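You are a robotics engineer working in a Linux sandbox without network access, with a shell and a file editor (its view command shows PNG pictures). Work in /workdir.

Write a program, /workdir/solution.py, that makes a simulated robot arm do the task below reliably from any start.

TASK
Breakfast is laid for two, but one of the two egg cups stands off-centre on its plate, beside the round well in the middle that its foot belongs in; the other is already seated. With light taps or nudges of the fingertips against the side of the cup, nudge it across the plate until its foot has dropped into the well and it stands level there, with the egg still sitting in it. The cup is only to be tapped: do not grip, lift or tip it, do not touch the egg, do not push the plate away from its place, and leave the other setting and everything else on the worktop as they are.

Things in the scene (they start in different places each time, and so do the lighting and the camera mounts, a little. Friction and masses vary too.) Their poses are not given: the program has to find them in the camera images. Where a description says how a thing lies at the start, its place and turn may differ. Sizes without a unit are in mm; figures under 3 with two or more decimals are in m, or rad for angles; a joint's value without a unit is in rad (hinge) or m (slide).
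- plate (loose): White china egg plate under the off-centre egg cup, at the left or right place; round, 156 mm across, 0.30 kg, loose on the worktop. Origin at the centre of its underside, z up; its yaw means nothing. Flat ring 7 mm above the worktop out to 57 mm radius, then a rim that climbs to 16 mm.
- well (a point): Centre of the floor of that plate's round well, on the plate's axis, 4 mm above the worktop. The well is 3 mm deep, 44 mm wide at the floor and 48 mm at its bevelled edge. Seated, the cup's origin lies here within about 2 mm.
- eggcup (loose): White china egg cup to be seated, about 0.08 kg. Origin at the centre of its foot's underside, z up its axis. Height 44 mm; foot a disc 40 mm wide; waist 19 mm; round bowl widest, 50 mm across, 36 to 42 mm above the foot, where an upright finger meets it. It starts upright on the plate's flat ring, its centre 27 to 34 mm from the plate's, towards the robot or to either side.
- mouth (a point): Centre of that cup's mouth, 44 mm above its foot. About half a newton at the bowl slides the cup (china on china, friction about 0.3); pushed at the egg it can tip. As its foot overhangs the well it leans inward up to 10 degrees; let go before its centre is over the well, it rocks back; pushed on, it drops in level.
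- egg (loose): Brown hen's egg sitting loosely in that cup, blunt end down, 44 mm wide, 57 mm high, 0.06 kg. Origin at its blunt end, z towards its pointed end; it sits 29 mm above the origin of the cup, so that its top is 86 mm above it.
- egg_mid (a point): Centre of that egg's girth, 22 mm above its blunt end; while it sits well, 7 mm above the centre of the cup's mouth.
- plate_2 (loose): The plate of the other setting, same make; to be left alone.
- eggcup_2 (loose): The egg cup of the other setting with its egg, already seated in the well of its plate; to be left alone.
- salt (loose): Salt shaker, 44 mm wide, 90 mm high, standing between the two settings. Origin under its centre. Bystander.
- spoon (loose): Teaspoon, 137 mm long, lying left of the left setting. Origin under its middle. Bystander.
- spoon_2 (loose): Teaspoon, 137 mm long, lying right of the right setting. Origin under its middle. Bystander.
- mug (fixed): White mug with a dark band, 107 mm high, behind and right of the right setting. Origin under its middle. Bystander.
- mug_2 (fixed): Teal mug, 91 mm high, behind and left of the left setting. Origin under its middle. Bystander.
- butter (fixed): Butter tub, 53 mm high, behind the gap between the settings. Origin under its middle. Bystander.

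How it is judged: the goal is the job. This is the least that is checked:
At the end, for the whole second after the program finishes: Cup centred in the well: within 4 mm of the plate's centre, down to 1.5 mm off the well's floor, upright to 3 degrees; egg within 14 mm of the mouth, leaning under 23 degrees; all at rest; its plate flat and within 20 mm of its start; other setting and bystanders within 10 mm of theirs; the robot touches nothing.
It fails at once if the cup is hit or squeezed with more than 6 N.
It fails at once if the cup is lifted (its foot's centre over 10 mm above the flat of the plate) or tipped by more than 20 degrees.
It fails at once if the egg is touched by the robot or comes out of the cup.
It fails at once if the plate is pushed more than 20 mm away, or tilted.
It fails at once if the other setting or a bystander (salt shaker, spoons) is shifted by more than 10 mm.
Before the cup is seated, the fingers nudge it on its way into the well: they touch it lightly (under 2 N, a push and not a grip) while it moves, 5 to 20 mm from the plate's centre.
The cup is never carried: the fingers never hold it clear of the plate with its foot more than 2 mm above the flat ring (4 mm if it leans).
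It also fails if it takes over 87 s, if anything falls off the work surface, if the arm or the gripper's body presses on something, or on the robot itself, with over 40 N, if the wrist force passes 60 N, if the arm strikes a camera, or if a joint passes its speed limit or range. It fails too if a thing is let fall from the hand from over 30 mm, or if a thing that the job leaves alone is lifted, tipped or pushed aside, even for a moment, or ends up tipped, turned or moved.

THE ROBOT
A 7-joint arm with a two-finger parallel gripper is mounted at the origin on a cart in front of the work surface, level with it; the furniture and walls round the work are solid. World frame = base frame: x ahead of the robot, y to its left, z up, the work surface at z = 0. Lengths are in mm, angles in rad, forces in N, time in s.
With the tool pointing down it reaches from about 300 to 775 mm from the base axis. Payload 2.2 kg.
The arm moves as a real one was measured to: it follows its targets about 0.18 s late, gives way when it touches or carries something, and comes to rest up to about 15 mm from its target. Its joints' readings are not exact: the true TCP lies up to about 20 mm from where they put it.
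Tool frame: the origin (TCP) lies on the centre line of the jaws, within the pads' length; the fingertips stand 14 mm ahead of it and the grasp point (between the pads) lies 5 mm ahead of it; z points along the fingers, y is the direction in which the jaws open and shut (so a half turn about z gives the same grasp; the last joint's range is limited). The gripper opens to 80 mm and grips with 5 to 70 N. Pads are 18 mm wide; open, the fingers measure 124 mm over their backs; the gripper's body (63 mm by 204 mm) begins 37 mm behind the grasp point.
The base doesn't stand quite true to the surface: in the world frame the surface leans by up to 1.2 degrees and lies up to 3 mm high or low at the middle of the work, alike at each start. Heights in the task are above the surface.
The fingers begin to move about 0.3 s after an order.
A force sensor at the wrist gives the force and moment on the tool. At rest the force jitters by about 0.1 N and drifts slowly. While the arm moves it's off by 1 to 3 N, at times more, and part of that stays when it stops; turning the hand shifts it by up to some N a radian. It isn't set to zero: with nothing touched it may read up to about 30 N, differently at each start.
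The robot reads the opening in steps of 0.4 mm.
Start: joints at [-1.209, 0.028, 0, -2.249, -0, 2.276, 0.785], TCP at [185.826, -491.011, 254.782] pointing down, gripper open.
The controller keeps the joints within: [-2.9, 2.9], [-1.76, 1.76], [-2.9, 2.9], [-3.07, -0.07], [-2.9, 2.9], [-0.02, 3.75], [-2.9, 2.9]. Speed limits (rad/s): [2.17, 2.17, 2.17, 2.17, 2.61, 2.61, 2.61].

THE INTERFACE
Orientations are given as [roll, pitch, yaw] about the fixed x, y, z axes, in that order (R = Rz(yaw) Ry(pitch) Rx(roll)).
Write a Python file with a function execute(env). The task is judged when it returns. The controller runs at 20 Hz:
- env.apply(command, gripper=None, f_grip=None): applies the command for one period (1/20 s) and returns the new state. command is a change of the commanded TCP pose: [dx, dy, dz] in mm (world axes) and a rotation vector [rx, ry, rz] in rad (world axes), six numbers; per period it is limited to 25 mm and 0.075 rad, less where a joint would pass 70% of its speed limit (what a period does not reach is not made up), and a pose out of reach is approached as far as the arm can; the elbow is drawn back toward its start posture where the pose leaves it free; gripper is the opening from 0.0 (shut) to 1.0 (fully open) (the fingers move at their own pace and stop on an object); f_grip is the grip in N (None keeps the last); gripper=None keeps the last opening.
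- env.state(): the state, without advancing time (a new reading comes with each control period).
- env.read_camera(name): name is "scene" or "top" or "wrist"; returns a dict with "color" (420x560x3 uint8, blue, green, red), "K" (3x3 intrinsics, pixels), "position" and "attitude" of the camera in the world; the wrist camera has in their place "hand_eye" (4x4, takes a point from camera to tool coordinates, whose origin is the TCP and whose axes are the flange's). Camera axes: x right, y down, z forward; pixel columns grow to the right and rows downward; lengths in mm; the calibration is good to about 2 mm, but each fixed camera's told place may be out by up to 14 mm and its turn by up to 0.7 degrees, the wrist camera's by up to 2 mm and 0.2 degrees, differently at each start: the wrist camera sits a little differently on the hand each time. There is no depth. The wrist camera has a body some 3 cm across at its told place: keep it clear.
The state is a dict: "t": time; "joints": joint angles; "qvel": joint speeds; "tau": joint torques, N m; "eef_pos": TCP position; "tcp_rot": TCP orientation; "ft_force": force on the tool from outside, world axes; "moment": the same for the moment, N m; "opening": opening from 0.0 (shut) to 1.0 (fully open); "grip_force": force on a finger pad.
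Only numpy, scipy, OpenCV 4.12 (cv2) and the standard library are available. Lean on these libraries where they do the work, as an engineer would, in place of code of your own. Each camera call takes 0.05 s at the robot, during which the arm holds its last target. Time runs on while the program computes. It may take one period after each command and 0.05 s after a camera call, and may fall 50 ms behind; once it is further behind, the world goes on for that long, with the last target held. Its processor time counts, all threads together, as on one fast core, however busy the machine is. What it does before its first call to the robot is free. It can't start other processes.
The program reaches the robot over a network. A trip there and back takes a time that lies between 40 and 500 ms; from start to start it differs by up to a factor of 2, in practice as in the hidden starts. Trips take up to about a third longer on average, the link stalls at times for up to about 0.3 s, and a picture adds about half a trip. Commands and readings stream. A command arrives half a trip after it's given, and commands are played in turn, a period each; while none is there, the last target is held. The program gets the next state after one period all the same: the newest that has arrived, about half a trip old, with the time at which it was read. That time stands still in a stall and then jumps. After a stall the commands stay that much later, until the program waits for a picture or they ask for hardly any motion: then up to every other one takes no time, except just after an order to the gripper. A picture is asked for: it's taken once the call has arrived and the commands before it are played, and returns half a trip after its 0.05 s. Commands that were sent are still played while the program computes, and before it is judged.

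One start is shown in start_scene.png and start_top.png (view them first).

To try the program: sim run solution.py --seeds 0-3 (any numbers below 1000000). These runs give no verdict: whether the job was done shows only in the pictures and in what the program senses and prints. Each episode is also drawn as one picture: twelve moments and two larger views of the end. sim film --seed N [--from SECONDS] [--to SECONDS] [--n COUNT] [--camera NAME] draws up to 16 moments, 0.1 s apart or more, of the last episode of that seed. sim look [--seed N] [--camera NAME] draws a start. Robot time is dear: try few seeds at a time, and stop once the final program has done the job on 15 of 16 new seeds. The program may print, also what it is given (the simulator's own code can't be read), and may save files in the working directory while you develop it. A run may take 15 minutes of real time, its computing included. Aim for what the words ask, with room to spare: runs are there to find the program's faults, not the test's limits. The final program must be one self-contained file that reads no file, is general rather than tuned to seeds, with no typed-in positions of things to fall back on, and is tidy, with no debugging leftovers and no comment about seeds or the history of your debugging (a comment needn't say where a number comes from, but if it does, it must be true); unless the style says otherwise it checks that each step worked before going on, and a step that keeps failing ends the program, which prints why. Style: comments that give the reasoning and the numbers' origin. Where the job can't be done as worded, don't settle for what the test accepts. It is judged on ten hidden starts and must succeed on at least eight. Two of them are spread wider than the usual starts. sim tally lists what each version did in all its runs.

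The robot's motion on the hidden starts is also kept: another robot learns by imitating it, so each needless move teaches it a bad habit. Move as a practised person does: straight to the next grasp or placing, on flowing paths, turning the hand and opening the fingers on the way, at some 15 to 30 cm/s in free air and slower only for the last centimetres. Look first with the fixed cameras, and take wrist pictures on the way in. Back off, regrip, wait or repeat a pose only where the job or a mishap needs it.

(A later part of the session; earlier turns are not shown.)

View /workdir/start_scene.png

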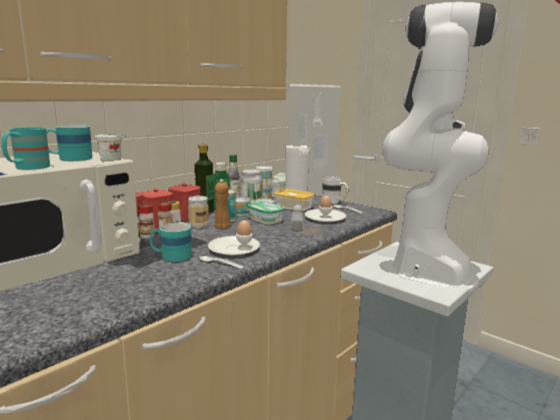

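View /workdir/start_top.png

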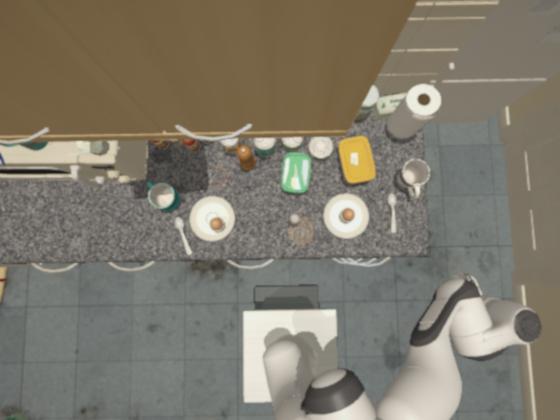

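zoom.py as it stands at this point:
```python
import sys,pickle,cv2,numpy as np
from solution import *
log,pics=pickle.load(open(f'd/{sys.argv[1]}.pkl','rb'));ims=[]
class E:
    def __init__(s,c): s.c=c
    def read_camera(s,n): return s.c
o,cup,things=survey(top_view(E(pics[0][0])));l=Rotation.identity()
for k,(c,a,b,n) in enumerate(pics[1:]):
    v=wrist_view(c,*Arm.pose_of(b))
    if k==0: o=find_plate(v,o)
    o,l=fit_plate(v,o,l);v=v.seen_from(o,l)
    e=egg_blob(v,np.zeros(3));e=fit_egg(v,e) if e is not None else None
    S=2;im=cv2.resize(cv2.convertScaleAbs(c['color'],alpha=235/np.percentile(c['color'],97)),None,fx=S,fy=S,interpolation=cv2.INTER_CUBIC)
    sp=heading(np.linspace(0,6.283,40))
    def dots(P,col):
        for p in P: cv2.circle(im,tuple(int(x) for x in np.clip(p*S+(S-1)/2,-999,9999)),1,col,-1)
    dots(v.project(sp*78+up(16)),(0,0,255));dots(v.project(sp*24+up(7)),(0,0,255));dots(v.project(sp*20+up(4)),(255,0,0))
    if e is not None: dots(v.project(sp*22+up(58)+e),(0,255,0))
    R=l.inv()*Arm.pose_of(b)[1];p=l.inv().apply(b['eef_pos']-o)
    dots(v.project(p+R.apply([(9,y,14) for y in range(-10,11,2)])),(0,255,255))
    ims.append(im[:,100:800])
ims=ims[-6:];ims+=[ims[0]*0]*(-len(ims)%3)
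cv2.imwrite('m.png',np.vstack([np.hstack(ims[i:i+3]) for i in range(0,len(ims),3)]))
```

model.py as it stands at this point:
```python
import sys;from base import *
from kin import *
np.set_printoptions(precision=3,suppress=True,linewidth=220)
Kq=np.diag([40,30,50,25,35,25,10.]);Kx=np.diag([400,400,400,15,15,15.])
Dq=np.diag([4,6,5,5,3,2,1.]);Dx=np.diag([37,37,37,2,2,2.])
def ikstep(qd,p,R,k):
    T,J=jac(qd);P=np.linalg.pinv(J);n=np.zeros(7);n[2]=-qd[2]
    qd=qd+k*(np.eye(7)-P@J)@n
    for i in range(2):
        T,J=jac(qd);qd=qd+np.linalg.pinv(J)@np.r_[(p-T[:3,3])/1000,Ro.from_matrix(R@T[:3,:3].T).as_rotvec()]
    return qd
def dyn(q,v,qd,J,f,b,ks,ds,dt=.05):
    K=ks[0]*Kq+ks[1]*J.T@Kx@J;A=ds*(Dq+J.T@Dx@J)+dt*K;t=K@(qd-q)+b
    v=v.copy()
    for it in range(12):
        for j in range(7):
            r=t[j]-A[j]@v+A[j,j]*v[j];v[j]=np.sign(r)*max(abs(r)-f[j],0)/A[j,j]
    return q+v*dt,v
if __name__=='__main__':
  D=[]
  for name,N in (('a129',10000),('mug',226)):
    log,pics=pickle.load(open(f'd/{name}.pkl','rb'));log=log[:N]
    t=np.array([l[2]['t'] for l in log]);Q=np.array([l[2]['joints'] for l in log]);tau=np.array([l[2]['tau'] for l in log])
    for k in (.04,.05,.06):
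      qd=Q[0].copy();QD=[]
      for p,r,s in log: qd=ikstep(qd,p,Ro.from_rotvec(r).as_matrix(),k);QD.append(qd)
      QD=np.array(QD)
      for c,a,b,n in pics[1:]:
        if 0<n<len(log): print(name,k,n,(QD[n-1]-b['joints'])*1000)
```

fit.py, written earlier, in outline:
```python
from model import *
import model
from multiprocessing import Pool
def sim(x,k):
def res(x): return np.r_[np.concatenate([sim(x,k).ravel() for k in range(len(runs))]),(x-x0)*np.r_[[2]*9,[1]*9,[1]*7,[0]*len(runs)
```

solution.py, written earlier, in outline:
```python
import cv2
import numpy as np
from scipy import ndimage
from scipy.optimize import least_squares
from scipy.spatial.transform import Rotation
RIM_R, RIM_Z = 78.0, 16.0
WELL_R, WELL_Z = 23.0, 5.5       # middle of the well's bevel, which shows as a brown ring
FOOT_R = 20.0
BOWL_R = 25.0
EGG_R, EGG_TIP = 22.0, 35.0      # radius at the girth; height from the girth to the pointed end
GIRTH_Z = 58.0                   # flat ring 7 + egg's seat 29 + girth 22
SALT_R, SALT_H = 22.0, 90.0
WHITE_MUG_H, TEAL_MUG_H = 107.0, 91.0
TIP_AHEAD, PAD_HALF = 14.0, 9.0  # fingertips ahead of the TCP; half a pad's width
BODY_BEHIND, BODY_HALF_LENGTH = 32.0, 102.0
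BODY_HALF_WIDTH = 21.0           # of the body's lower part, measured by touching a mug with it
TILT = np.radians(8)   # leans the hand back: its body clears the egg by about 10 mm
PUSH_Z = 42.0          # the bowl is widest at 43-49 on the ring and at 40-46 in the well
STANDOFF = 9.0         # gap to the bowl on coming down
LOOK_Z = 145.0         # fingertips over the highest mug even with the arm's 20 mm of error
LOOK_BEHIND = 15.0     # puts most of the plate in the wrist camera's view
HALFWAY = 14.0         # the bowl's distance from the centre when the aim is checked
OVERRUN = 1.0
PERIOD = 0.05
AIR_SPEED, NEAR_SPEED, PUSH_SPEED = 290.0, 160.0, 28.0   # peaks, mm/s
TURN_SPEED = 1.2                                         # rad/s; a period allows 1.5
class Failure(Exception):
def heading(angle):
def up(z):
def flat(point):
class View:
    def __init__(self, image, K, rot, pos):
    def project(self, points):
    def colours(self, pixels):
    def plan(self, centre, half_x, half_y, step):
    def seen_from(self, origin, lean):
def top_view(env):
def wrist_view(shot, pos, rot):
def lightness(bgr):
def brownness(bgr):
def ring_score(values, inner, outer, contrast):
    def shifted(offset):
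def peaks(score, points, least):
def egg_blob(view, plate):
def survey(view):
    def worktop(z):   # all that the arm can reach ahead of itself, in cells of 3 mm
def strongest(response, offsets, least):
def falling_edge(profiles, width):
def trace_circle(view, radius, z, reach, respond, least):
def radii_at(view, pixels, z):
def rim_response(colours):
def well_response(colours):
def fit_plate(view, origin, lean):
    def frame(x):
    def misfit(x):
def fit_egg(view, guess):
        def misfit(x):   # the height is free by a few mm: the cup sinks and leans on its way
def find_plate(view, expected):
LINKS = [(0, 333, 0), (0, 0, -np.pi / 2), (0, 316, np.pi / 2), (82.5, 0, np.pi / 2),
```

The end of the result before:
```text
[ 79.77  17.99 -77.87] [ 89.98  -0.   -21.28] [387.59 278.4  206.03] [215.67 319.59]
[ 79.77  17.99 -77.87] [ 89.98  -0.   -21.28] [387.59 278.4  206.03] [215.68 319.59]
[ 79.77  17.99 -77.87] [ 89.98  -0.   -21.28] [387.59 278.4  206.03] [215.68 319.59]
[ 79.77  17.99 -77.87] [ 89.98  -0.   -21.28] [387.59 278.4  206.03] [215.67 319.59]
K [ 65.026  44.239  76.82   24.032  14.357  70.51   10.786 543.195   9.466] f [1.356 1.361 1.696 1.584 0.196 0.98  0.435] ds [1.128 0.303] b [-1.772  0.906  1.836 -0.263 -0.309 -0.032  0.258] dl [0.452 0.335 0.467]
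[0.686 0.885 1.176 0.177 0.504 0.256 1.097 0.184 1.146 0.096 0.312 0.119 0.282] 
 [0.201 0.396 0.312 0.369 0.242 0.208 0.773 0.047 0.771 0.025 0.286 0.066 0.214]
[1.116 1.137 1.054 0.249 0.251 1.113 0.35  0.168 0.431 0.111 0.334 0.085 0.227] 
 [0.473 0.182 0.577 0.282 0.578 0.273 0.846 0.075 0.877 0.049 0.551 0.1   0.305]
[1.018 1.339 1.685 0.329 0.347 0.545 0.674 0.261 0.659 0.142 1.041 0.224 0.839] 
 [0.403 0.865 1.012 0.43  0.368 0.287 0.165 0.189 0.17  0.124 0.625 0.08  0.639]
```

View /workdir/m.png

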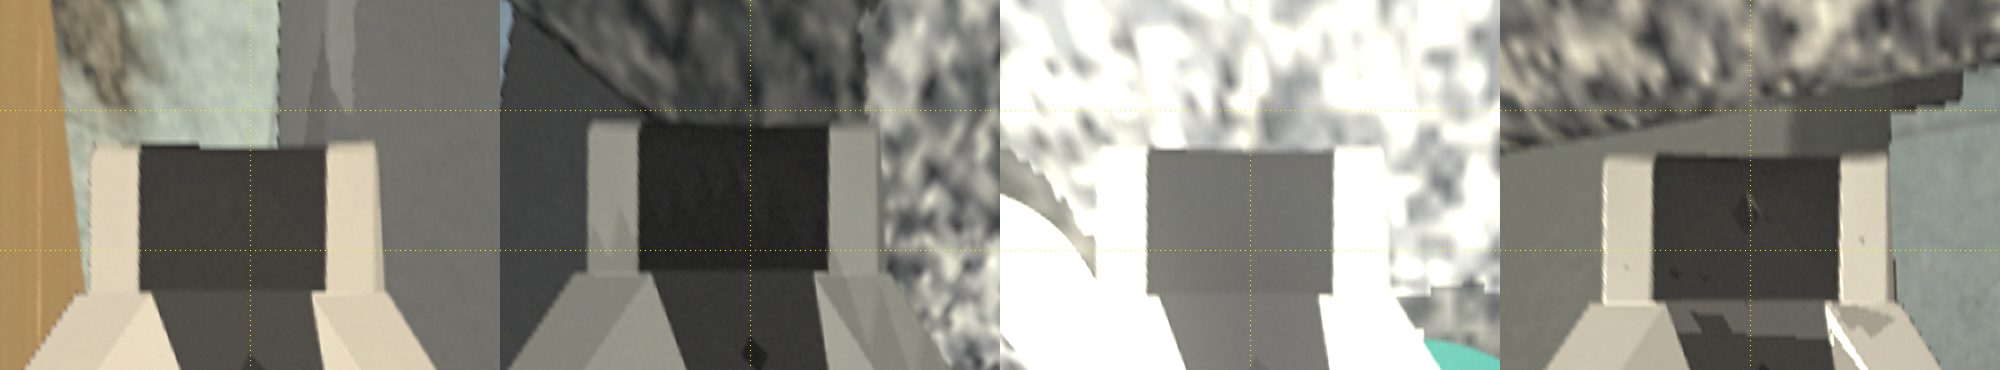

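```bash
cd /workdir; python3 -c "
import cv2,numpy as np
a=cv2.imread('pics/part_1_110.png')
im=[cv2.resize(a[450*i+170:450*i+250,600*j+320:600*j+400],None,fx=6,fy=6,interpolation=cv2.INTER_CUBIC) for i in (0,1) for j in (0,1)]
cv2.imwrite('m.png',np.hstack(im))"; python3 - <<'E'
import pickle,numpy as np
np.set_printoptions(precision=2,suppress=True,linewidth=200)
log,pics=pickle.load(open('/workdir/d/r327477.pkl','rb'))
for i in range(64,130,2): s=log[i][2];print(i,'%.2f'%s['t'],s['eef_pos'],s['ft_force'],s['moment'],s['grip_force'],s['tau'])
E
```

View /workdir/m.png

```text
64 4.25 [ 403.43 -256.52   81.53] [-3.77 -0.1  -1.98] [ 0.07  0.13 -0.06] 0.0 [  0.59 -30.13   0.77  15.42  -0.85   2.85   0.48]
66 4.92 [ 408.45 -258.4    60.57] [-3.12  0.42 -0.54] [ 0.07  0.12 -0.07] 0.0 [ -0.17 -30.72   0.98  14.05  -0.92   2.78  -0.06]
68 5.02 [ 408.48 -258.42   60.59] [-3.14  0.4  -0.52] [ 0.07  0.13 -0.07] 0.0 [ -0.16 -30.75   0.93  14.07  -0.87   2.78  -0.05]
70 5.12 [ 408.46 -258.44   60.56] [-3.06  0.34 -0.42] [ 0.07  0.13 -0.07] 0.0 [ -0.15 -30.75   0.99  14.08  -0.89   2.84  -0.  ]
72 5.22 [ 408.46 -258.43   60.56] [-3.15  0.36 -0.49] [ 0.07  0.13 -0.07] 0.0 [ -0.14 -30.73   0.96  14.06  -0.94   2.77  -0.07]
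74 5.32 [ 408.5  -258.42   60.58] [-3.12  0.32 -0.59] [ 0.06  0.12 -0.07] 0.0 [ -0.13 -30.65   0.98  14.21  -0.93   2.66  -0.06]
76 5.42 [ 408.81 -258.63   60.8 ] [-3.56  0.31 -0.49] [ 0.08  0.14 -0.07] 0.0 [  0.38 -30.52   0.86  14.29  -0.62   2.38   0.29]
78 5.51 [ 409.61 -259.22   61.32] [-3.01  0.54 -0.73] [ 0.07  0.14 -0.07] 0.0 [  0.86 -30.43   0.89  14.36  -0.46   2.1    0.57]
80 5.62 [ 411.6  -260.04   62.38] [-2.74  0.37 -0.66] [ 0.07  0.15 -0.07] 0.0 [  0.86 -30.25   0.96  14.28  -0.61   1.99   0.5 ]
82 5.72 [ 414.29 -260.     63.39] [-2.55  0.59 -0.87] [ 0.09  0.13 -0.08] 0.0 [  0.62 -30.24   0.74  14.35  -0.71   2.09   0.5 ]
84 5.82 [ 417.33 -259.7    64.19] [-3.11 -0.23 -0.65] [ 0.11  0.14 -0.07] 0.0 [  0.4  -30.38   0.52  14.35  -0.77   2.02   0.53]
86 5.92 [ 420.03 -259.64   64.66] [-4.2   0.67 -0.19] [ 0.11  0.22 -0.07] 0.2583354389935266 [  0.52 -30.57   0.64  14.64  -0.8    2.15   0.58]
88 6.02 [ 422.35 -259.91   64.93] [-4.01  0.22 -0.66] [ 0.14  0.21 -0.08] 0.21213353616985842 [  0.56 -30.8    0.66  14.72  -0.89   2.11   0.54]
90 6.11 [ 424.67 -260.27   65.19] [-3.79  0.64 -0.48] [ 0.12  0.21 -0.06] 0.16870853505679406 [  0.63 -30.99   0.64  14.77  -0.89   2.12   0.54]
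92 6.22 [ 427.66 -260.62   65.48] [-3.74  0.35 -0.82] [ 0.1   0.17 -0.07] 0.09955148372341682 [  0.62 -31.16   0.57  14.77  -0.86   2.1    0.48]
94 6.88 [ 434.85 -261.44   65.5 ] [-3.05  0.53 -0.31] [ 0.09  0.15 -0.06] 0.04471484556233918 [ -0.34 -31.69   0.86  14.92  -0.83   2.07  -0.06]
96 6.98 [ 434.85 -261.46   65.5 ] [-3.1   0.55 -0.37] [ 0.07  0.16 -0.07] 0.04558939488047642 [ -0.4  -31.64   0.87  14.9   -0.85   2.08  -0.06]
98 7.08 [ 434.81 -261.47   65.49] [-3.1   0.54 -0.4 ] [ 0.08  0.16 -0.07] 0.04536811728255152 [ -0.38 -31.65   0.82  14.88  -0.89   2.06  -0.04]
100 7.18 [ 434.82 -261.44   65.49] [-3.02  0.64 -0.43] [ 0.07  0.15 -0.07] 0.04540888806897847 [ -0.37 -31.65   0.87  14.87  -0.83   2.02  -0.1 ]
102 7.28 [ 434.87 -261.45   65.52] [-3.08  0.42 -0.35] [ 0.08  0.15 -0.07] 0.04549753291203107 [ -0.38 -31.61   0.84  14.88  -0.87   2.07  -0.09]
104 7.38 [ 434.91 -261.52   65.49] [-3.25  0.44 -0.4 ] [ 0.09  0.15 -0.07] 0.05097391661365691 [ -0.28 -31.64   0.87  14.97  -0.8    2.07  -0.08]
106 7.48 [ 435.26 -261.7    65.45] [-2.98  0.8  -0.53] [ 0.1   0.17 -0.07] 0.06198421953968136 [  0.11 -31.62   0.82  15.03  -0.52   2.05   0.19]
108 7.58 [ 436.22 -262.23   65.29] [-3.8   0.65  0.7 ] [ 0.12  0.23 -0.07] 0.4186565437169065 [  0.54 -31.67   0.89  15.1   -0.22   2.07   0.47]
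110 7.68 [ 437.75 -262.84   65.15] [-4.33  0.45  0.61] [ 0.14  0.26 -0.07] 0.5837343588910926 [  0.86 -31.64   0.93  15.16  -0.1    2.09   0.55]
112 7.78 [ 439.94 -263.07   65.04] [-4.33  0.18  0.4 ] [ 0.13  0.29 -0.07] 0.7487532610696235 [  0.77 -31.69   0.87  15.17  -0.08   2.12   0.55]
114 8.45 [ 446.19 -264.38   64.24] [-4.05  0.35  1.15] [ 0.13  0.29 -0.06] 1.1693086109062278 [  0.36 -32.02   1.31  15.21  -0.76   2.05  -0.26]
116 8.54 [ 446.18 -264.35   64.24] [-4.15  0.28  1.15] [ 0.13  0.29 -0.07] 1.1720447508514553 [  0.38 -32.05   1.29  15.24  -0.72   2.05  -0.3 ]
118 8.65 [ 446.2  -264.39   64.25] [-4.08  0.26  1.08] [ 0.13  0.29 -0.07] 1.1740387288296006 [  0.38 -32.06   1.26  15.18  -0.73   2.05  -0.28]
120 8.74 [ 446.19 -264.35   64.24] [-4.07  0.33  1.07] [ 0.13  0.29 -0.08] 1.1740907911166687 [  0.35 -32.03   1.25  15.25  -0.78   2.03  -0.31]
122 8.85 [ 446.22 -264.34   64.27] [-4.1   0.17  1.16] [ 0.13  0.29 -0.07] 1.172658532607329 [  0.37 -32.39   1.27  14.7   -0.68   2.19  -0.25]
124 8.95 [ 446.19 -264.34   64.22] [-4.08  0.27  1.08] [ 0.13  0.29 -0.07] 1.1733066959504868 [ -0.18 -33.4    1.33  13.22  -0.5    2.53  -0.37]
126 9.05 [ 445.72 -264.09   64.12] [-2.87 -0.4  -0.56] [ 0.08  0.14 -0.07] 0.40653738924675054 [ -1.15 -35.27   1.48  12.14  -0.1    2.84  -0.47]
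128 9.15 [ 442.44 -263.11   64.74] [-3.45  0.85 -1.38] [ 0.1   0.18 -0.08] 0.13662602970725857 [ -1.34 -36.56   1.93  13.05   0.13   2.56  -0.53]
```

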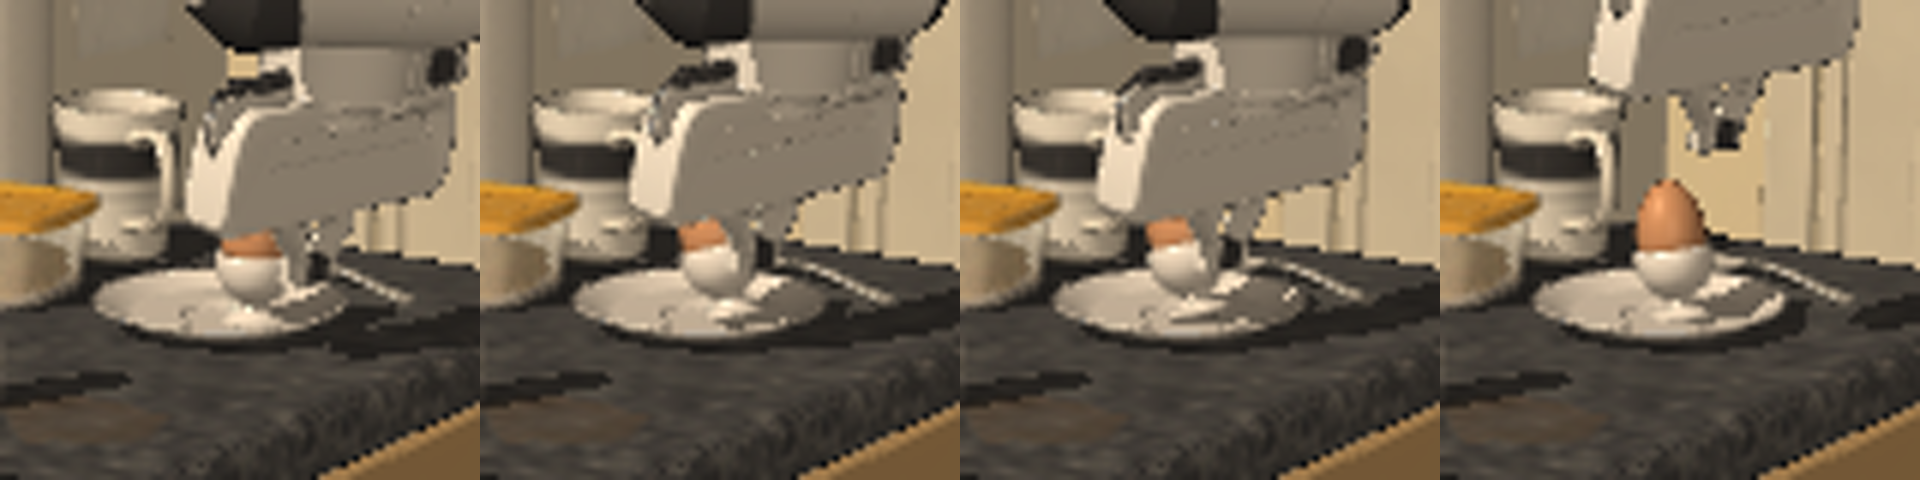

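```bash
cd /workdir; for s in $(seq 100 139); do f=$(sim look --seed $s --camera wrist | awk '{print $2}'); mv $f looks/wrist_$s.png; done; cat > tip2.py <<'E'
from solution import *
import pickle
np.set_printoptions(precision=2,suppress=True)
c=pickle.load(open('d/p_353712.pkl','rb'))['wrist'];H=c['hand_eye'];ims=[];R=[]
for s in range(100,140):
    v=View(cv2.imread(f'looks/wrist_{s}.png').astype('f4'),c['K'],Rotation.from_matrix(H[:3,:3]),H[:3,3])
    zs=np.arange(18,-9,-.1);ys=np.arange(34,60,.1);z,y=np.meshgrid(zs,ys,indexing='ij')
    col=v.colours(v.project(np.dstack([9+0*y,y,z])));L=lightness(col)
    p=L[(zs<8)&(zs>2)].mean(0);yo=ys[(-falling_edge(p,8)*((ys>45)&(ys<54))).argmax()]
    p=L[:,(ys>yo-7)&(ys<yo-2)].mean(1);zr=zs[np.nanargmax(-falling_edge(p,8)*(zs<3))];zt=zs[np.nanargmax(falling_edge(p,8)*(zs>7))]
    R.append((yo,zr,zt))
    if s<108: ims.append(np.clip(np.nan_to_num(col)*1.8,0,255).astype('u1'))
R=np.array(R);print(R.T);print(R.mean(0),np.median(R,0),R.std(0),R.min(0),R.max(0),R[[4,10,20]])
cv2.imwrite('m.png',np.hstack(ims))
E
python3 tip2.py
```

View /workdir/m.png

```text
[[48.2 48.7 48.8 49.4 48.  50.9 49.4 49.5 48.1 50.9 48.5 49.1 50.2 49.7
  48.6 49.1 48.5 49.2 48.3 48.6 48.  50.7 49.  48.6 48.5 49.8 47.9 48.2
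  50.7 47.8 50.2 48.5 49.9 49.5 47.9 48.1 47.6 50.3 47.  47.8]
 [-4.5 -4.1 -5.4 -3.6 -4.3 -2.5 -3.2 -2.  -3.5 -2.5 -4.9 -3.6 -2.7 -0.8
  -2.5 -0.  -0.6 -0.3 -1.8 -5.6 -2.  -2.  -2.5 -3.8 -3.5 -2.6 -3.2 -2.6
  -5.5 -2.9 -3.5 -1.4 -3.1 -2.  -0.7 -1.5 -1.2 -0.5 -1.9 -4.6]
 [ 9.7 10.1 14.1 10.5  9.7 11.8 11.  12.3 10.6 11.8  9.3 10.6 11.8 13.6
  11.4 14.  14.1 14.1 12.3  8.5 12.3 12.7 11.9 10.6 10.6 11.4 11.  11.4
  13.2 11.  10.6 13.2 11.4 12.8 13.6 12.8 13.2 14.  12.6  9.7]]
[48.94 -2.74 11.78] [48.65 -2.6  11.8 ] [0.98 1.45 1.47] [47.  -5.6  8.5] [50.9 -0.  14.1] [[48.  -4.3  9.7]
 [48.5 -4.9  9.3]
 [48.  -2.  12.3]]
```

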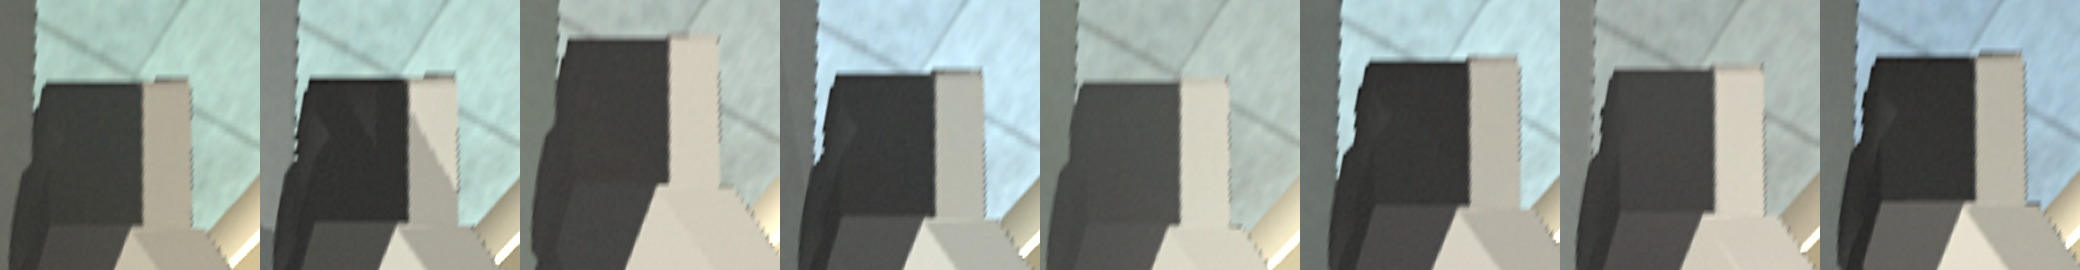

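```bash
cd /workdir; cat > exp.py <<'E'

def egg_lean(v,c0,ahead):
    ph=np.linspace(-.6,np.pi/2,24);sp=heading(np.linspace(0,2*np.pi,60,endpoint=False));N=sp[:,:2]
    h=np.where(ph>0,35,22)*np.sin(ph);P0=(22*np.cos(ph)[:,None,None]*sp+h[:,None,None]*up(1)).reshape(-1,3)
    model=lambda x:Rotation.from_rotvec([x[3],x[4],0]).apply(P0)+x[:3]+up(58)
    x=np.r_[c0[:2],0,-.1*ahead[1],.1*ahead[0]]
    for reach in(25,8):
        P=model(x);px=v.project(P);k=(px@N.T).argmax(0);off=np.arange(-reach,reach+.01,.5)
        f,at=strongest(falling_edge(brownness(v.colours(px[k][:,None]+N[:,None]*off[:,None])),5),off,.06)
        f&=P[k,2]>50
        hh=((px[k]+N*at[:,None])*N).sum(1)[f]
        x=least_squares(lambda x:np.r_[(v.project(model(x))@N[f].T).max(0)-hh,x[3:5]*3,x[2]*.5],x,loss='soft_l1',x_scale=[1,1,1,.02,.02],max_nfev=15).x
    return x[:3],Rotation.from_rotvec([x[3],x[4],0]).apply([0,0,1])
_wv=wrist_view
def wrist_view(shot,pos,rot):
    shot=dict(shot);H=shot['hand_eye'].copy();H[:3,3]+=np.array([.49,0,.41])*2.3+[0,.3,0];shot['hand_eye']=H
    return _wv(shot,pos,rot)
def tcp(self,cup,behind,z=None):
    z=Z if z is None else z
    return flat(cup)-behind*self.ahead+up(z)-self.rot.apply([9-(25-np.sqrt(625-GAP**2/4)),Y0,14])
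Posture.tcp=tcp
def run(self):
    arm=self.arm;ap=arm.env.apply
    arm.env.apply=lambda c,**k:ap(c,gripper=GAP/80,f_grip=5.)
    arm.swing(*self.pose(self.cup,LOOK_BEHIND,LOOK_Z))
    view=arm.look();self.origin=find_plate(view,self.origin);self.aim(fit_egg(self.measure(view),self.cup))
    via=self.pose(self.cup,BOWL_R+STANDOFF+6,LOOK_Z-20)[0]
    arm.move(*self.pose(self.cup,BOWL_R+STANDOFF+3,Z),NEAR_SPEED,0.45,via)
    egg=fit_egg(self.measure(arm.look()),self.cup);self.aim(egg);p=self.posture;ax=Rotation.from_euler('z',-p.yaw)
    d=np.linalg.norm(self.cup);f0=arm.env.state()['ft_force']
    for b in (d+3,d-3,d-8,d-13,12,6,1,-2,4):
        n=len(arm.env.log)
        arm.move(*self.pose(-b*p.ahead,BOWL_R,Z),PUSH_SPEED,.25)
        v=self.measure(arm.look());e,a=egg_lean(v,egg if b>d else -b*p.ahead,p.ahead);s=arm.env.state()
        tip=ax.apply(self.lean.inv().apply(arm.pos+arm.rot.apply([9-(25-np.sqrt(625-GAP**2/4)),Y0,14])-self.origin))
        if b>d: f0=s['ft_force']
        print('b %.0f'%b,'bowl',(tip+[25,0,0]).round(1),'egg',ax.apply(e).round(1),'lean',np.degrees(ax.apply(a)[:2]).round(1),'foot',ax.apply(e-51*a)[:2].round(1),'F',ax.apply(s['ft_force']-f0).round(1),'grip %.2f'%s['grip_force'],'max %.2f'%max(l[2]['grip_force'] for l in arm.env.log[n:]),'op %.1f'%(s['opening']*80))
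Job.run=run
E
(cat solution.py; echo "GAP=18;Y0=0;Z=41;TILT=np.radians(9)"; cat exp.py wrap.py | sed "s/n='r%d'/n='eV%d'/") > dev.py; sim run dev.py --seeds 110
```

```text
seed 110: ran (17.5 s)
  peaks (forces smoothed over 0.04 s; joint_speed as a share of its limit): {'wrist_N': 1.16, 'joint_speed': 0.22}
  printed:
    b 34 bowl [-31.2  -0.5  43.8] egg [-30.6  -0.1   0.2] lean [-0.3  0.9] foot [-30.3  -0.9] F [0. 0. 0.] grip 0.03 max 0.00 op 18.1
    b 28 bowl [-29.6  -0.4  41.4] egg [-29.4   0.    0.5] lean [0.9 0.4] foot [-30.2  -0.4] F [-0.3  0.   0.5] grip 0.25 max 0.10 op 18.1
    b 23 bowl [-22.2   0.2  41.3] egg [-21.7   0.2   1.2] lean [9.2 0.8] foot [-29.9  -0.5] F [-0.3  0.2  0.2] grip 0.13 max 0.26 op 18.1
    b 18 bowl [-17.9  -0.5  41.4] egg [-17.1   0.1   1.1] lean [12.4  0.8] foot [-28.1  -0.6] F [-0.3  0.6  0.8] grip 0.33 max 0.13 op 18.1
    b 12 bowl [-11.9   0.4  41.1] egg [-11.2   0.6   0.4] lean [13.6  0.5] foot [-23.3   0.1] F [-0.4  0.1  0.8] grip 0.52 max 0.35 op 18.1
    b 6 bowl [-6.5  0.2 40.8] egg [-5.9  0.2  0.2] lean [13.2  0.3] foot [-17.7  -0. ] F [-0.7  0.4  0.8] grip 0.63 max 0.52 op 18.1
    b 1 bowl [-0.9  0.3 41. ] egg [-0.2  0.5  0.4] lean [13.5  0.5] foot [-12.2   0.1] F [-0.5  0.   0.8] grip 0.60 max 0.64 op 18.1
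    b -2 bowl [ 1.5 -0.7 40.8] egg [ 2.  -0.4  0.2] lean [13.1  0.2] foot [-9.6 -0.6] F [-0.5  0.4  0.8] grip 0.54 max 0.60 op 18.1
    b 4 bowl [-3.1  0.7 39.2] egg [-2.6  0.7 -0.5] lean [8.1 0.9] foot [-9.9 -0.1] F [-0.2  0.6 -0.1] grip 0.18 max 0.54 op 18.1
    log eV327477
seed 110 drawn, picture: /workdir/pics/film_5_110.png
1 run
```

```bash
cd /workdir; sed -i 's/(d+3,d-3,d-8,d-13,12,6,1,-2,4)/(d+3,d-2,d-6,d-10,d-14,9,2,-3,-6,8)/' exp.py; (cat solution.py; echo "GAP=0;Y0=3;Z=36.5;TILT=np.radians(11)"; cat exp.py wrap.py | sed "s/n='r%d'/n='eL%d'/") > dev.py; sim run dev.py --seeds 110; python3 zoom.py eL327477
```

View /workdir/m.png

```text
seed 110: ran (18.93 s)
  peaks (forces smoothed over 0.04 s; joint_speed as a share of its limit): {'wrist_N': 1.69, 'joint_speed': 0.24}
  printed:
    b 34 bowl [-30.8  -0.3  39.6] egg [-30.5  -0.2   0.4] lean [-0.1  0.4] foot [-30.4  -0.6] F [0. 0. 0.] grip 0.00 max 0.00 op 0.4
    b 29 bowl [-29.7  -0.5  36.9] egg [-30.6  -0.2   0.3] lean [0.1 0.5] foot [-30.6  -0.7] F [ 0.1 -0.   0.2] grip 0.00 max 0.00 op 0.4
    b 25 bowl [-25.9  -0.3  36.5] egg [-28.4  -0.2   0.6] lean [1.4 0.4] foot [-29.6  -0.5] F [-0.7 -0.1  0.4] grip 0.42 max 0.00 op 0.4
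    b 21 bowl [-21.  -0.  37.] egg [-23.3  -0.    0.6] lean [2.6 0.3] foot [-25.6  -0.3] F [-0.7  0.   1.1] grip 0.48 max 0.47 op 0.4
    b 17 bowl [-16.9   0.2  37. ] egg [-19.    0.2   0.5] lean [3.1 0.3] foot [-21.8  -0.1] F [-0.6 -0.2  1.1] grip 0.63 max 0.54 op 0.4
    b 9 bowl [-7.7  1.1 37.6] egg [-8.8 -0.4 -0.4] lean [7.2 1.3] foot [-15.2  -1.5] F [-0.5  0.2  1.7] grip 0.79 max 0.67 op 0.4
    b 2 bowl [-2.  -0.  36.2] egg [-3.5 -0.5 -1.1] lean [5.4 2.4] foot [-8.3 -2.6] F [-0.4  0.   1.3] grip 0.74 max 0.80 op 0.4
    b -3 bowl [ 3.1 -0.3 35.3] egg [ 1.4 -0.6 -1.8] lean [4.5 1.8] foot [-2.6 -2.2] F [-0.4  0.2  0.1] grip 0.40 max 0.75 op 0.4
    b -6 bowl [ 5.1 -1.1 35.8] egg [ 3.  -0.9 -1.5] lean [4.6 1.1] foot [-1.1 -1.9] F [-0.5  0.4  0. ] grip 0.27 max 0.41 op 0.4
    b 8 bowl [-8.4  1.3 35.4] egg [-3.2 -1.2 -2.5] lean [-1.2  0.6] foot [-2.1 -1.8] F [ 0.4 -0.   0.2] grip 0.00 max 0.28 op 0.4
    log eL327477
seed 110 drawn, picture: /workdir/pics/film_6_110.png
1 run
```

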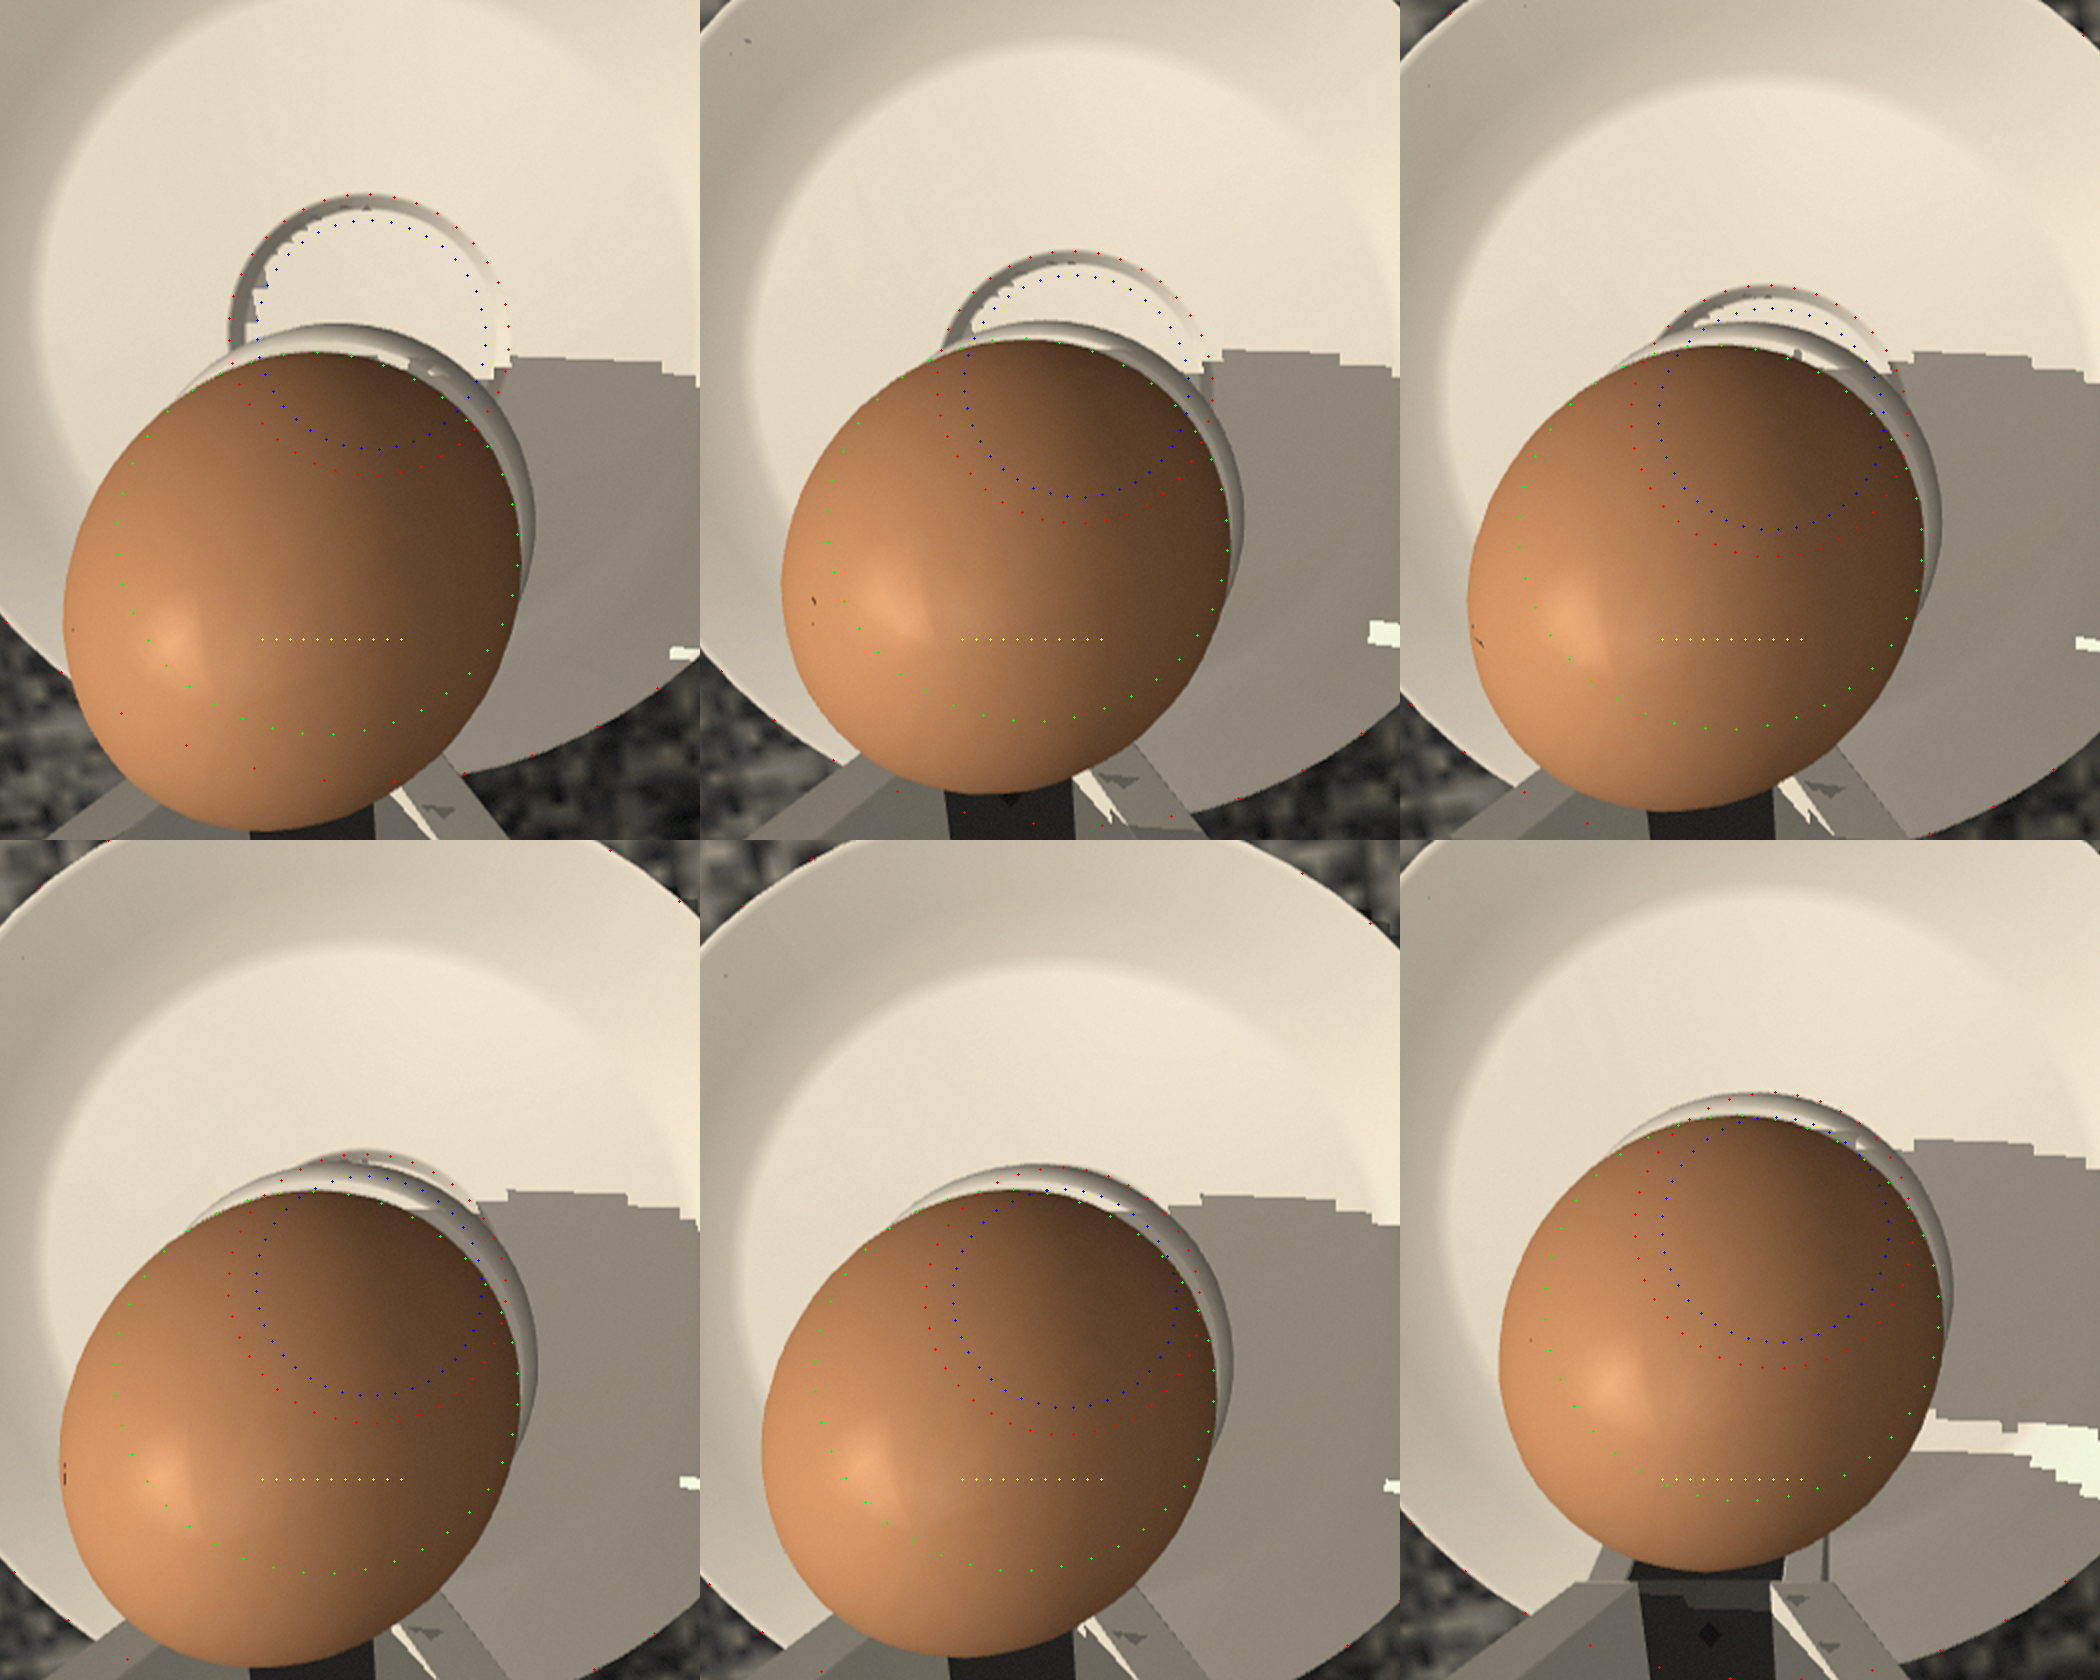

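```bash
cd /workdir; cat > fit.py <<'E'
from model import *
from multiprocessing import Pool
def mass(q):
    T,Ts=fk(q,all=True);M=np.diag([.1]*7)
    for k,(m,c,I) in enumerate(zip([4.97,.65,3.23,3.59,1.23,1.67,1.5],[(0,0,-40),(0,-29,3),(28,39,-67),(-53,104,27),(-12,41,-38),(60,-14,-10),(5,0,100)],[.01,.02,.03,.025,.025,.004,.01])):
        p=Ts[k][:3,:3]@c+Ts[k][:3,3];Jv=np.zeros((3,7));Jw=Jv.copy()
        for j in range(k+1): Jv[:,j]=np.cross(Ts[j][:3,2],p-Ts[j][:3,3])/1000;Jw[:,j]=Ts[j][:3,2]
        M+=m*Jv.T@Jv+I*Jw.T@Jw
    return M
DT=.025
def load(a):
    name,N=a.split(':');log,pics=pickle.load(open(f'd/{name}.pkl','rb'));log=log[:int(N)]
    t=np.array([l[2]['t'] for l in log]);Q=np.array([l[2]['joints'] for l in log]);G=np.array([l[2]['grip_force'] for l in log])
    qd=Q[0].copy();QD=[]
    for p,r,s in log: qd=ikstep(qd,p,Ro.from_rotvec(r).as_matrix(),.05);QD.append(qd)
    g=np.arange(t[0],t[-1],DT);Qg=np.array([np.interp(g,t,Q[:,j]) for j in range(7)]).T
    return (t,Q,np.array(QD),g,np.array([jac(q)[1] for q in Qg]),np.array([jac(q)[1] for q in Q]),np.array([mass(q) for q in Qg]),G)
def sim(X,k,raw=False):
    "X: batch of parameter vectors"
    t,Q,QD,g,Js,JQ,Ms,G=runs[k];B=len(X)
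    Kq=np.exp(X[:,:7]);kx=np.exp(X[:,7:9]);f=np.abs(X[:,9:16]);ds=np.exp(X[:,16:18]);b=X[:,18:25];ms=np.exp(X[:,25]);dl=X[:,26+k]
    idx=np.clip(np.array([np.interp(g-d,t,np.arange(len(t))) for d in dl]),0,len(t)-1.001)
    # a picture pause holds the last target
    i0=idx.astype(int);gap=t[i0+1]-t[i0];fr=np.clip(((idx-i0)*gap-(gap-.05))/.05,0,1)[...,None];qd=QD[i0]*(1-fr)+QD[i0+1]*fr
    q=np.tile(Q[0],(B,1));v=np.zeros((B,7));o=[];I=np.eye(7)
    for i,J in enumerate(Js):
        Jp,Jr=J[:3].T@J[:3],J[3:].T@J[3:]
        K=Kq[:,:,None]*I+kx[:,0,None,None]*Jp+kx[:,1,None,None]*Jr;M=ms[:,None,None]*Ms[i]/DT
        A=ds[:,0,None,None]*Dq+ds[:,1,None,None]*(37*Jp+2*Jr)+DT*K+M;tt=np.einsum('bij,bj->bi',K,qd[:,i]-q)+b+np.einsum('bij,bj->bi',M,v)
        for it in range(6):
            for j in range(7):
                r=tt[:,j]-(A[:,j]*v).sum(1)+A[:,j,j]*v[:,j];v[:,j]=(r-np.clip(r,-f[:,j],f[:,j]))/A[:,j,j]
        q=q+DT*v;o.append(q)
    o=np.array(o);e=np.array([[np.interp(t,g,o[:,n,j]) for j in range(7)] for n in range(B)]).transpose(0,2,1)-Q
    c=np.einsum('nij,bnj->bni',JQ,e)
    sp=np.linalg.norm(np.einsum('nij,nj->ni',JQ,np.gradient(Q,axis=0))[:,:3],axis=1)*20000
    E=np.concatenate([c[...,:3]*1000,c[...,3:]*150,e*20],2)
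    return E if raw else E/(1+sp[:,None]/40)/(1+6*G[:,None])
if __name__=='__main__':
    runs=[load(a) for a in sys.argv[1:]]
    x0=np.r_[np.log([40,30,50,25,35,25,10,400,15]),[.5,1,.5,1.3,.6,.3,.5],0,-.5,np.zeros(7),0,[.35]*len(runs)]
    W=np.r_[[3]*9,[2]*9,[3]*7,1,[0]*len(runs)];W[3]=30
    P=Pool(4)
    def R(X): return np.hstack([r.reshape(len(X),-1) for r in P.starmap(sim,[(X,k) for k in range(len(runs))])]+[(X-x0)*W])
    def jc(x):
        r=R(np.vstack([x,x+.01*np.eye(len(x))]));return (r[1:]-r[0]).T/.01
    x=least_squares(lambda x:R(x[None])[0],x0,jc,loss='soft_l1',max_nfev=40).x
    print('K',np.exp(x[:9]),'f',x[9:16],'ds',np.exp(x[16:18]),'b',x[18:25],'m',np.exp(x[25]),'dl',x[26:])
    for k in range(len(runs)): print(np.sqrt((sim(np.array([x0,x]),k)**2).mean(1))[:,:6].ravel())
    np.save('d/x.npy',x)
    for k in range(2,min(len(runs),5)):
        E=sim(x[None],k,True)[0];t=runs[k][0];print(E[np.where(np.diff(t)>.3)[0]+1,:3].T.round(1))
E
time OMP_NUM_THREADS=1 python3 fit.py a129:9999 mug:226 r327477:999 eV327477:999 eL327477:999
```

```text
K [ 76.828  38.858  83.628  24.568  21.416  29.336   8.082 284.845   7.041] f [1.617 1.176 1.627 1.141 0.386 0.439 0.335] ds [1.097 0.431] b [-1.437  0.627  1.597 -0.158 -0.482 -0.049  0.181] m 0.7714370213930957 dl [0.405 0.296 0.416 0.417 0.417]
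[0.805 1.239 1.574 0.326 0.815 0.671 0.388 0.441 0.263 0.299 0.223 0.152]
[0.944 0.735 0.825 0.286 0.225 0.45  0.577 0.205 0.288 0.152 0.296 0.207]
[0.911 1.401 0.948 0.431 0.427 0.709 0.2   0.495 0.219 0.102 0.224 0.189]
[0.75  1.258 0.613 0.359 0.37  0.62  0.227 0.433 0.224 0.144 0.222 0.328]
[0.833 1.553 0.655 0.359 0.353 0.729 0.372 0.692 0.287 0.21  0.194 0.415]
[[ 0.3  0.4 -0.4  1.2]
 [-0.8 -0.7 -1.3 -0.3]
 [-0.2  0.2 -0.5 -2.6]]
[[ 0.4  0.7 -0.3  0.5  0.3  0.1  0.4  1.1  0.7  0.8]
 [-0.8 -0.5 -0.9 -1.4 -0.8 -1.3 -0.9 -0.7 -1.2 -1.4]
 [-0.2  0.3 -0.3 -0.5 -0.6 -1.2 -1.2 -1.2 -1.2 -1.1]]
[[ 0.5  1.   0.2 -0.4  0.9  1.   1.1  0.1 -0.1  0.6  1.7]
 [-0.9 -0.8 -0.6 -1.9 -1.4 -1.3 -1.5 -1.8 -2.3 -2.3 -1.6]
 [-0.1  0.4 -0.4 -0.4 -0.8 -1.3 -1.8 -3.1 -2.5 -1.  -0.3]]

real	0m44.224s
user	1m47.438s
sys	0m0.396s
```

```bash
cd /workdir; cat > bench.py <<'E'
import solution as S, numpy as np, sys
from solution import Rotation,heading,up
import fit,model,kin
from multiprocessing import Pool
x=np.load('d/x.npy')
class Env:
    def __init__(s,rng):
        s.q=kin.q0.copy();s.qd=s.q.copy();s.v=np.zeros(7);T=kin.fk(s.q);s.p=T[:3,3].copy();s.R=Rotation.from_matrix(T[:3,:3])
        s.f=np.abs(x[9:16])*(1+.08*rng.standard_normal(7));s.tr=[];s.qs=[]
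    def tick(s):
        J=kin.jac(s.q)[1];Jp,Jr=J[:3].T@J[:3],J[3:].T@J[3:];DT=.025
        K=np.diag(np.exp(x[:7]))+np.exp(x[7])*Jp+np.exp(x[8])*Jr;M=np.exp(x[25])*fit.mass(s.q)/DT
        A=np.exp(x[16])*model.Dq+np.exp(x[17])*(37*Jp+2*Jr)+DT*K+M;v=s.v
        for k in range(2):
            tt=K@(s.qd-s.q)+x[18:25]+M@v
            for it in range(6):
                for j in range(7):
                    r=tt[j]-A[j]@v+A[j,j]*v[j];v[j]=(max(r-s.f[j],0)+min(r+s.f[j],0))/A[j,j]
            s.q=s.q+DT*v
        s.tr.append(kin.fk(s.q));s.qs.append(s.q)
    def state(s):
        T=kin.fk(s.q);return dict(eef_pos=T[:3,3],tcp_rot=Rotation.from_matrix(T[:3,:3]).as_euler('xyz'),joints=s.q.copy(),grip_force=0)
    def apply(s,c,**k):
        assert np.linalg.norm(c[:3])<25 and np.linalg.norm(c[3:])<.075,c
        s.p=s.p+c[:3];s.R=Rotation.from_rotvec(c[3:])*s.R;s.qd=model.ikstep(s.qd,s.p,s.R.as_matrix(),.05);s.tick();return s.state()
    def read_camera(s,n):
        for i in range(10): s.tick()
def trial(a):
    i,cfg=a
    for k,v in cfg.items(): setattr(S,k,v)
    S.wrist_view=lambda *a:None
    rng=np.random.default_rng(i);P=np.array([rng.uniform(370,500),rng.choice([-1,1])*rng.uniform(100,290),0]);yaw=rng.uniform(-1.75,1.75);cup=-30*heading(yaw)
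    p=S.choose_posture(P,cup,[(np.array([900.,0,0]),1,1)]);e=Env(rng);A=S.Arm(e);ax=Rotation.from_euler('z',-yaw)
    pose=lambda u,z:(P+p.tcp(np.zeros(3),-u,z),p.rot)
    tip=lambda T:ax.apply(T[:3,3]-pose(0,0)[0])
    A.swing(pose(-45,145)[0]+rng.uniform(-20,20,3)*[1,1,.4],p.rot);A.look();out=[]
    run=cfg.get('RUN',0)
    A.move(*pose(-63,40),S.NEAR_SPEED,cfg.get('RAMP',.45),pose(-69-run,cfg.get('VZ',125))[0]);A.look();out+=list(tip(e.tr[-1])-[-63,0,40])
    n=len(e.tr);A.move(*pose(-33,38),S.PUSH_SPEED,.3);A.look();tr=np.array([tip(T) for T in e.tr[n:]]);out+=list(tr[np.argmax(tr[:,0]>-53)][1:]-[0,39.3])+list(tr[-1]-[-33,0,38])
    A.move(*pose(-16,38),S.PUSH_SPEED,.3);A.look();out+=list(tip(e.tr[-1])-[-16,0,38])
    return out+[np.abs(np.array(e.qs)[:,6]).max(),yaw,P[1]]
def go(name,**cfg):
    with Pool(4) as P: R=np.array(P.map(trial,[(i,cfg) for i in range(48)]))
    print(name,'\n mean',R.mean(0)[:11].round(1),'\n std ',R.std(0)[:11].round(1),'\n max ',np.abs(R).max(0)[:12].round(1));return R
if __name__=='__main__':
    np.set_printoptions(suppress=True,linewidth=200)
    print('down uvz | contact v z | half uvz | end uvz')
    go('old');go('none',FRICTION=np.zeros(7))
    fitK=dict(JOINT_SPRINGS=np.diag(np.exp(x[:7])),TCP_SPRINGS=np.diag(np.exp(x[[7,7,7,8,8,8]])))
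    go('fit',FRICTION=np.abs(x[9:16]),**fitK)
    go('fit .6',FRICTION=np.array([.6,1.18,.6,1.14,.39,.44,.33]),**fitK)
    go('fit slow',FRICTION=np.abs(x[9:16]),RAMP=.7,**fitK)
E
time OMP_NUM_THREADS=1 python3 bench.py
```

```text
down uvz | contact v z | half uvz | end uvz
old 
 mean [-1.1 -0.5 -0.8  1.   1.1  0.2  1.2  1.3 -0.5  0.1  0. ] 
 std  [1.8 1.9 1.1 1.3 0.9 1.7 1.8 0.7 1.3 0.9 0.3] 
 max  [5.8 4.1 3.8 3.1 2.8 3.7 5.  3.  4.3 4.2 1.3 2.9]
none 
 mean [-5.2 -0.7  3.   0.9  2.5 -2.6  1.3  0.6 -0.3  0.1 -0.5] 
 std  [4.5 6.9 3.7 3.9 2.2 2.8 2.7 1.3 2.4 1.5 1.2] 
 max  [12.6 11.2  7.8  8.5  6.1  8.8  9.5  5.8  6.3  5.6  5.5  3. ]
fit 
 mean [-0.6 -0.4 -0.5  0.5  1.2  0.4  0.6  1.2 -0.2  0.1 -0. ] 
 std  [1.6 1.5 1.1 1.2 0.7 1.  1.4 0.8 0.8 0.6 0.2] 
 max  [4.7 3.7 4.8 3.7 2.7 3.4 3.8 3.3 2.6 2.8 0.8 2.9]
fit .6 
 mean [-0.8 -0.3 -0.3  0.9  1.3  0.   1.   1.1 -0.6 -0.1 -0. ] 
 std  [2.  1.8 1.1 1.3 0.7 1.6 1.9 0.8 1.4 0.9 0.3] 
 max  [6.1 4.  4.6 4.3 2.5 4.  5.  3.3 5.1 4.1 2.  2.9]
fit slow 
 mean [-0.5 -0.2 -0.2  0.4  1.2  0.5  0.4  0.8 -0.3  0.1 -0. ] 
 std  [1.4 1.1 0.8 1.1 0.6 0.8 1.1 0.5 0.9 0.6 0.3] 
 max  [5.  2.6 2.5 2.8 2.7 2.5 3.1 2.6 3.2 2.  1.4 2.9]

real	0m44.597s
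user	2m40.045s
sys	0m0.386s
```

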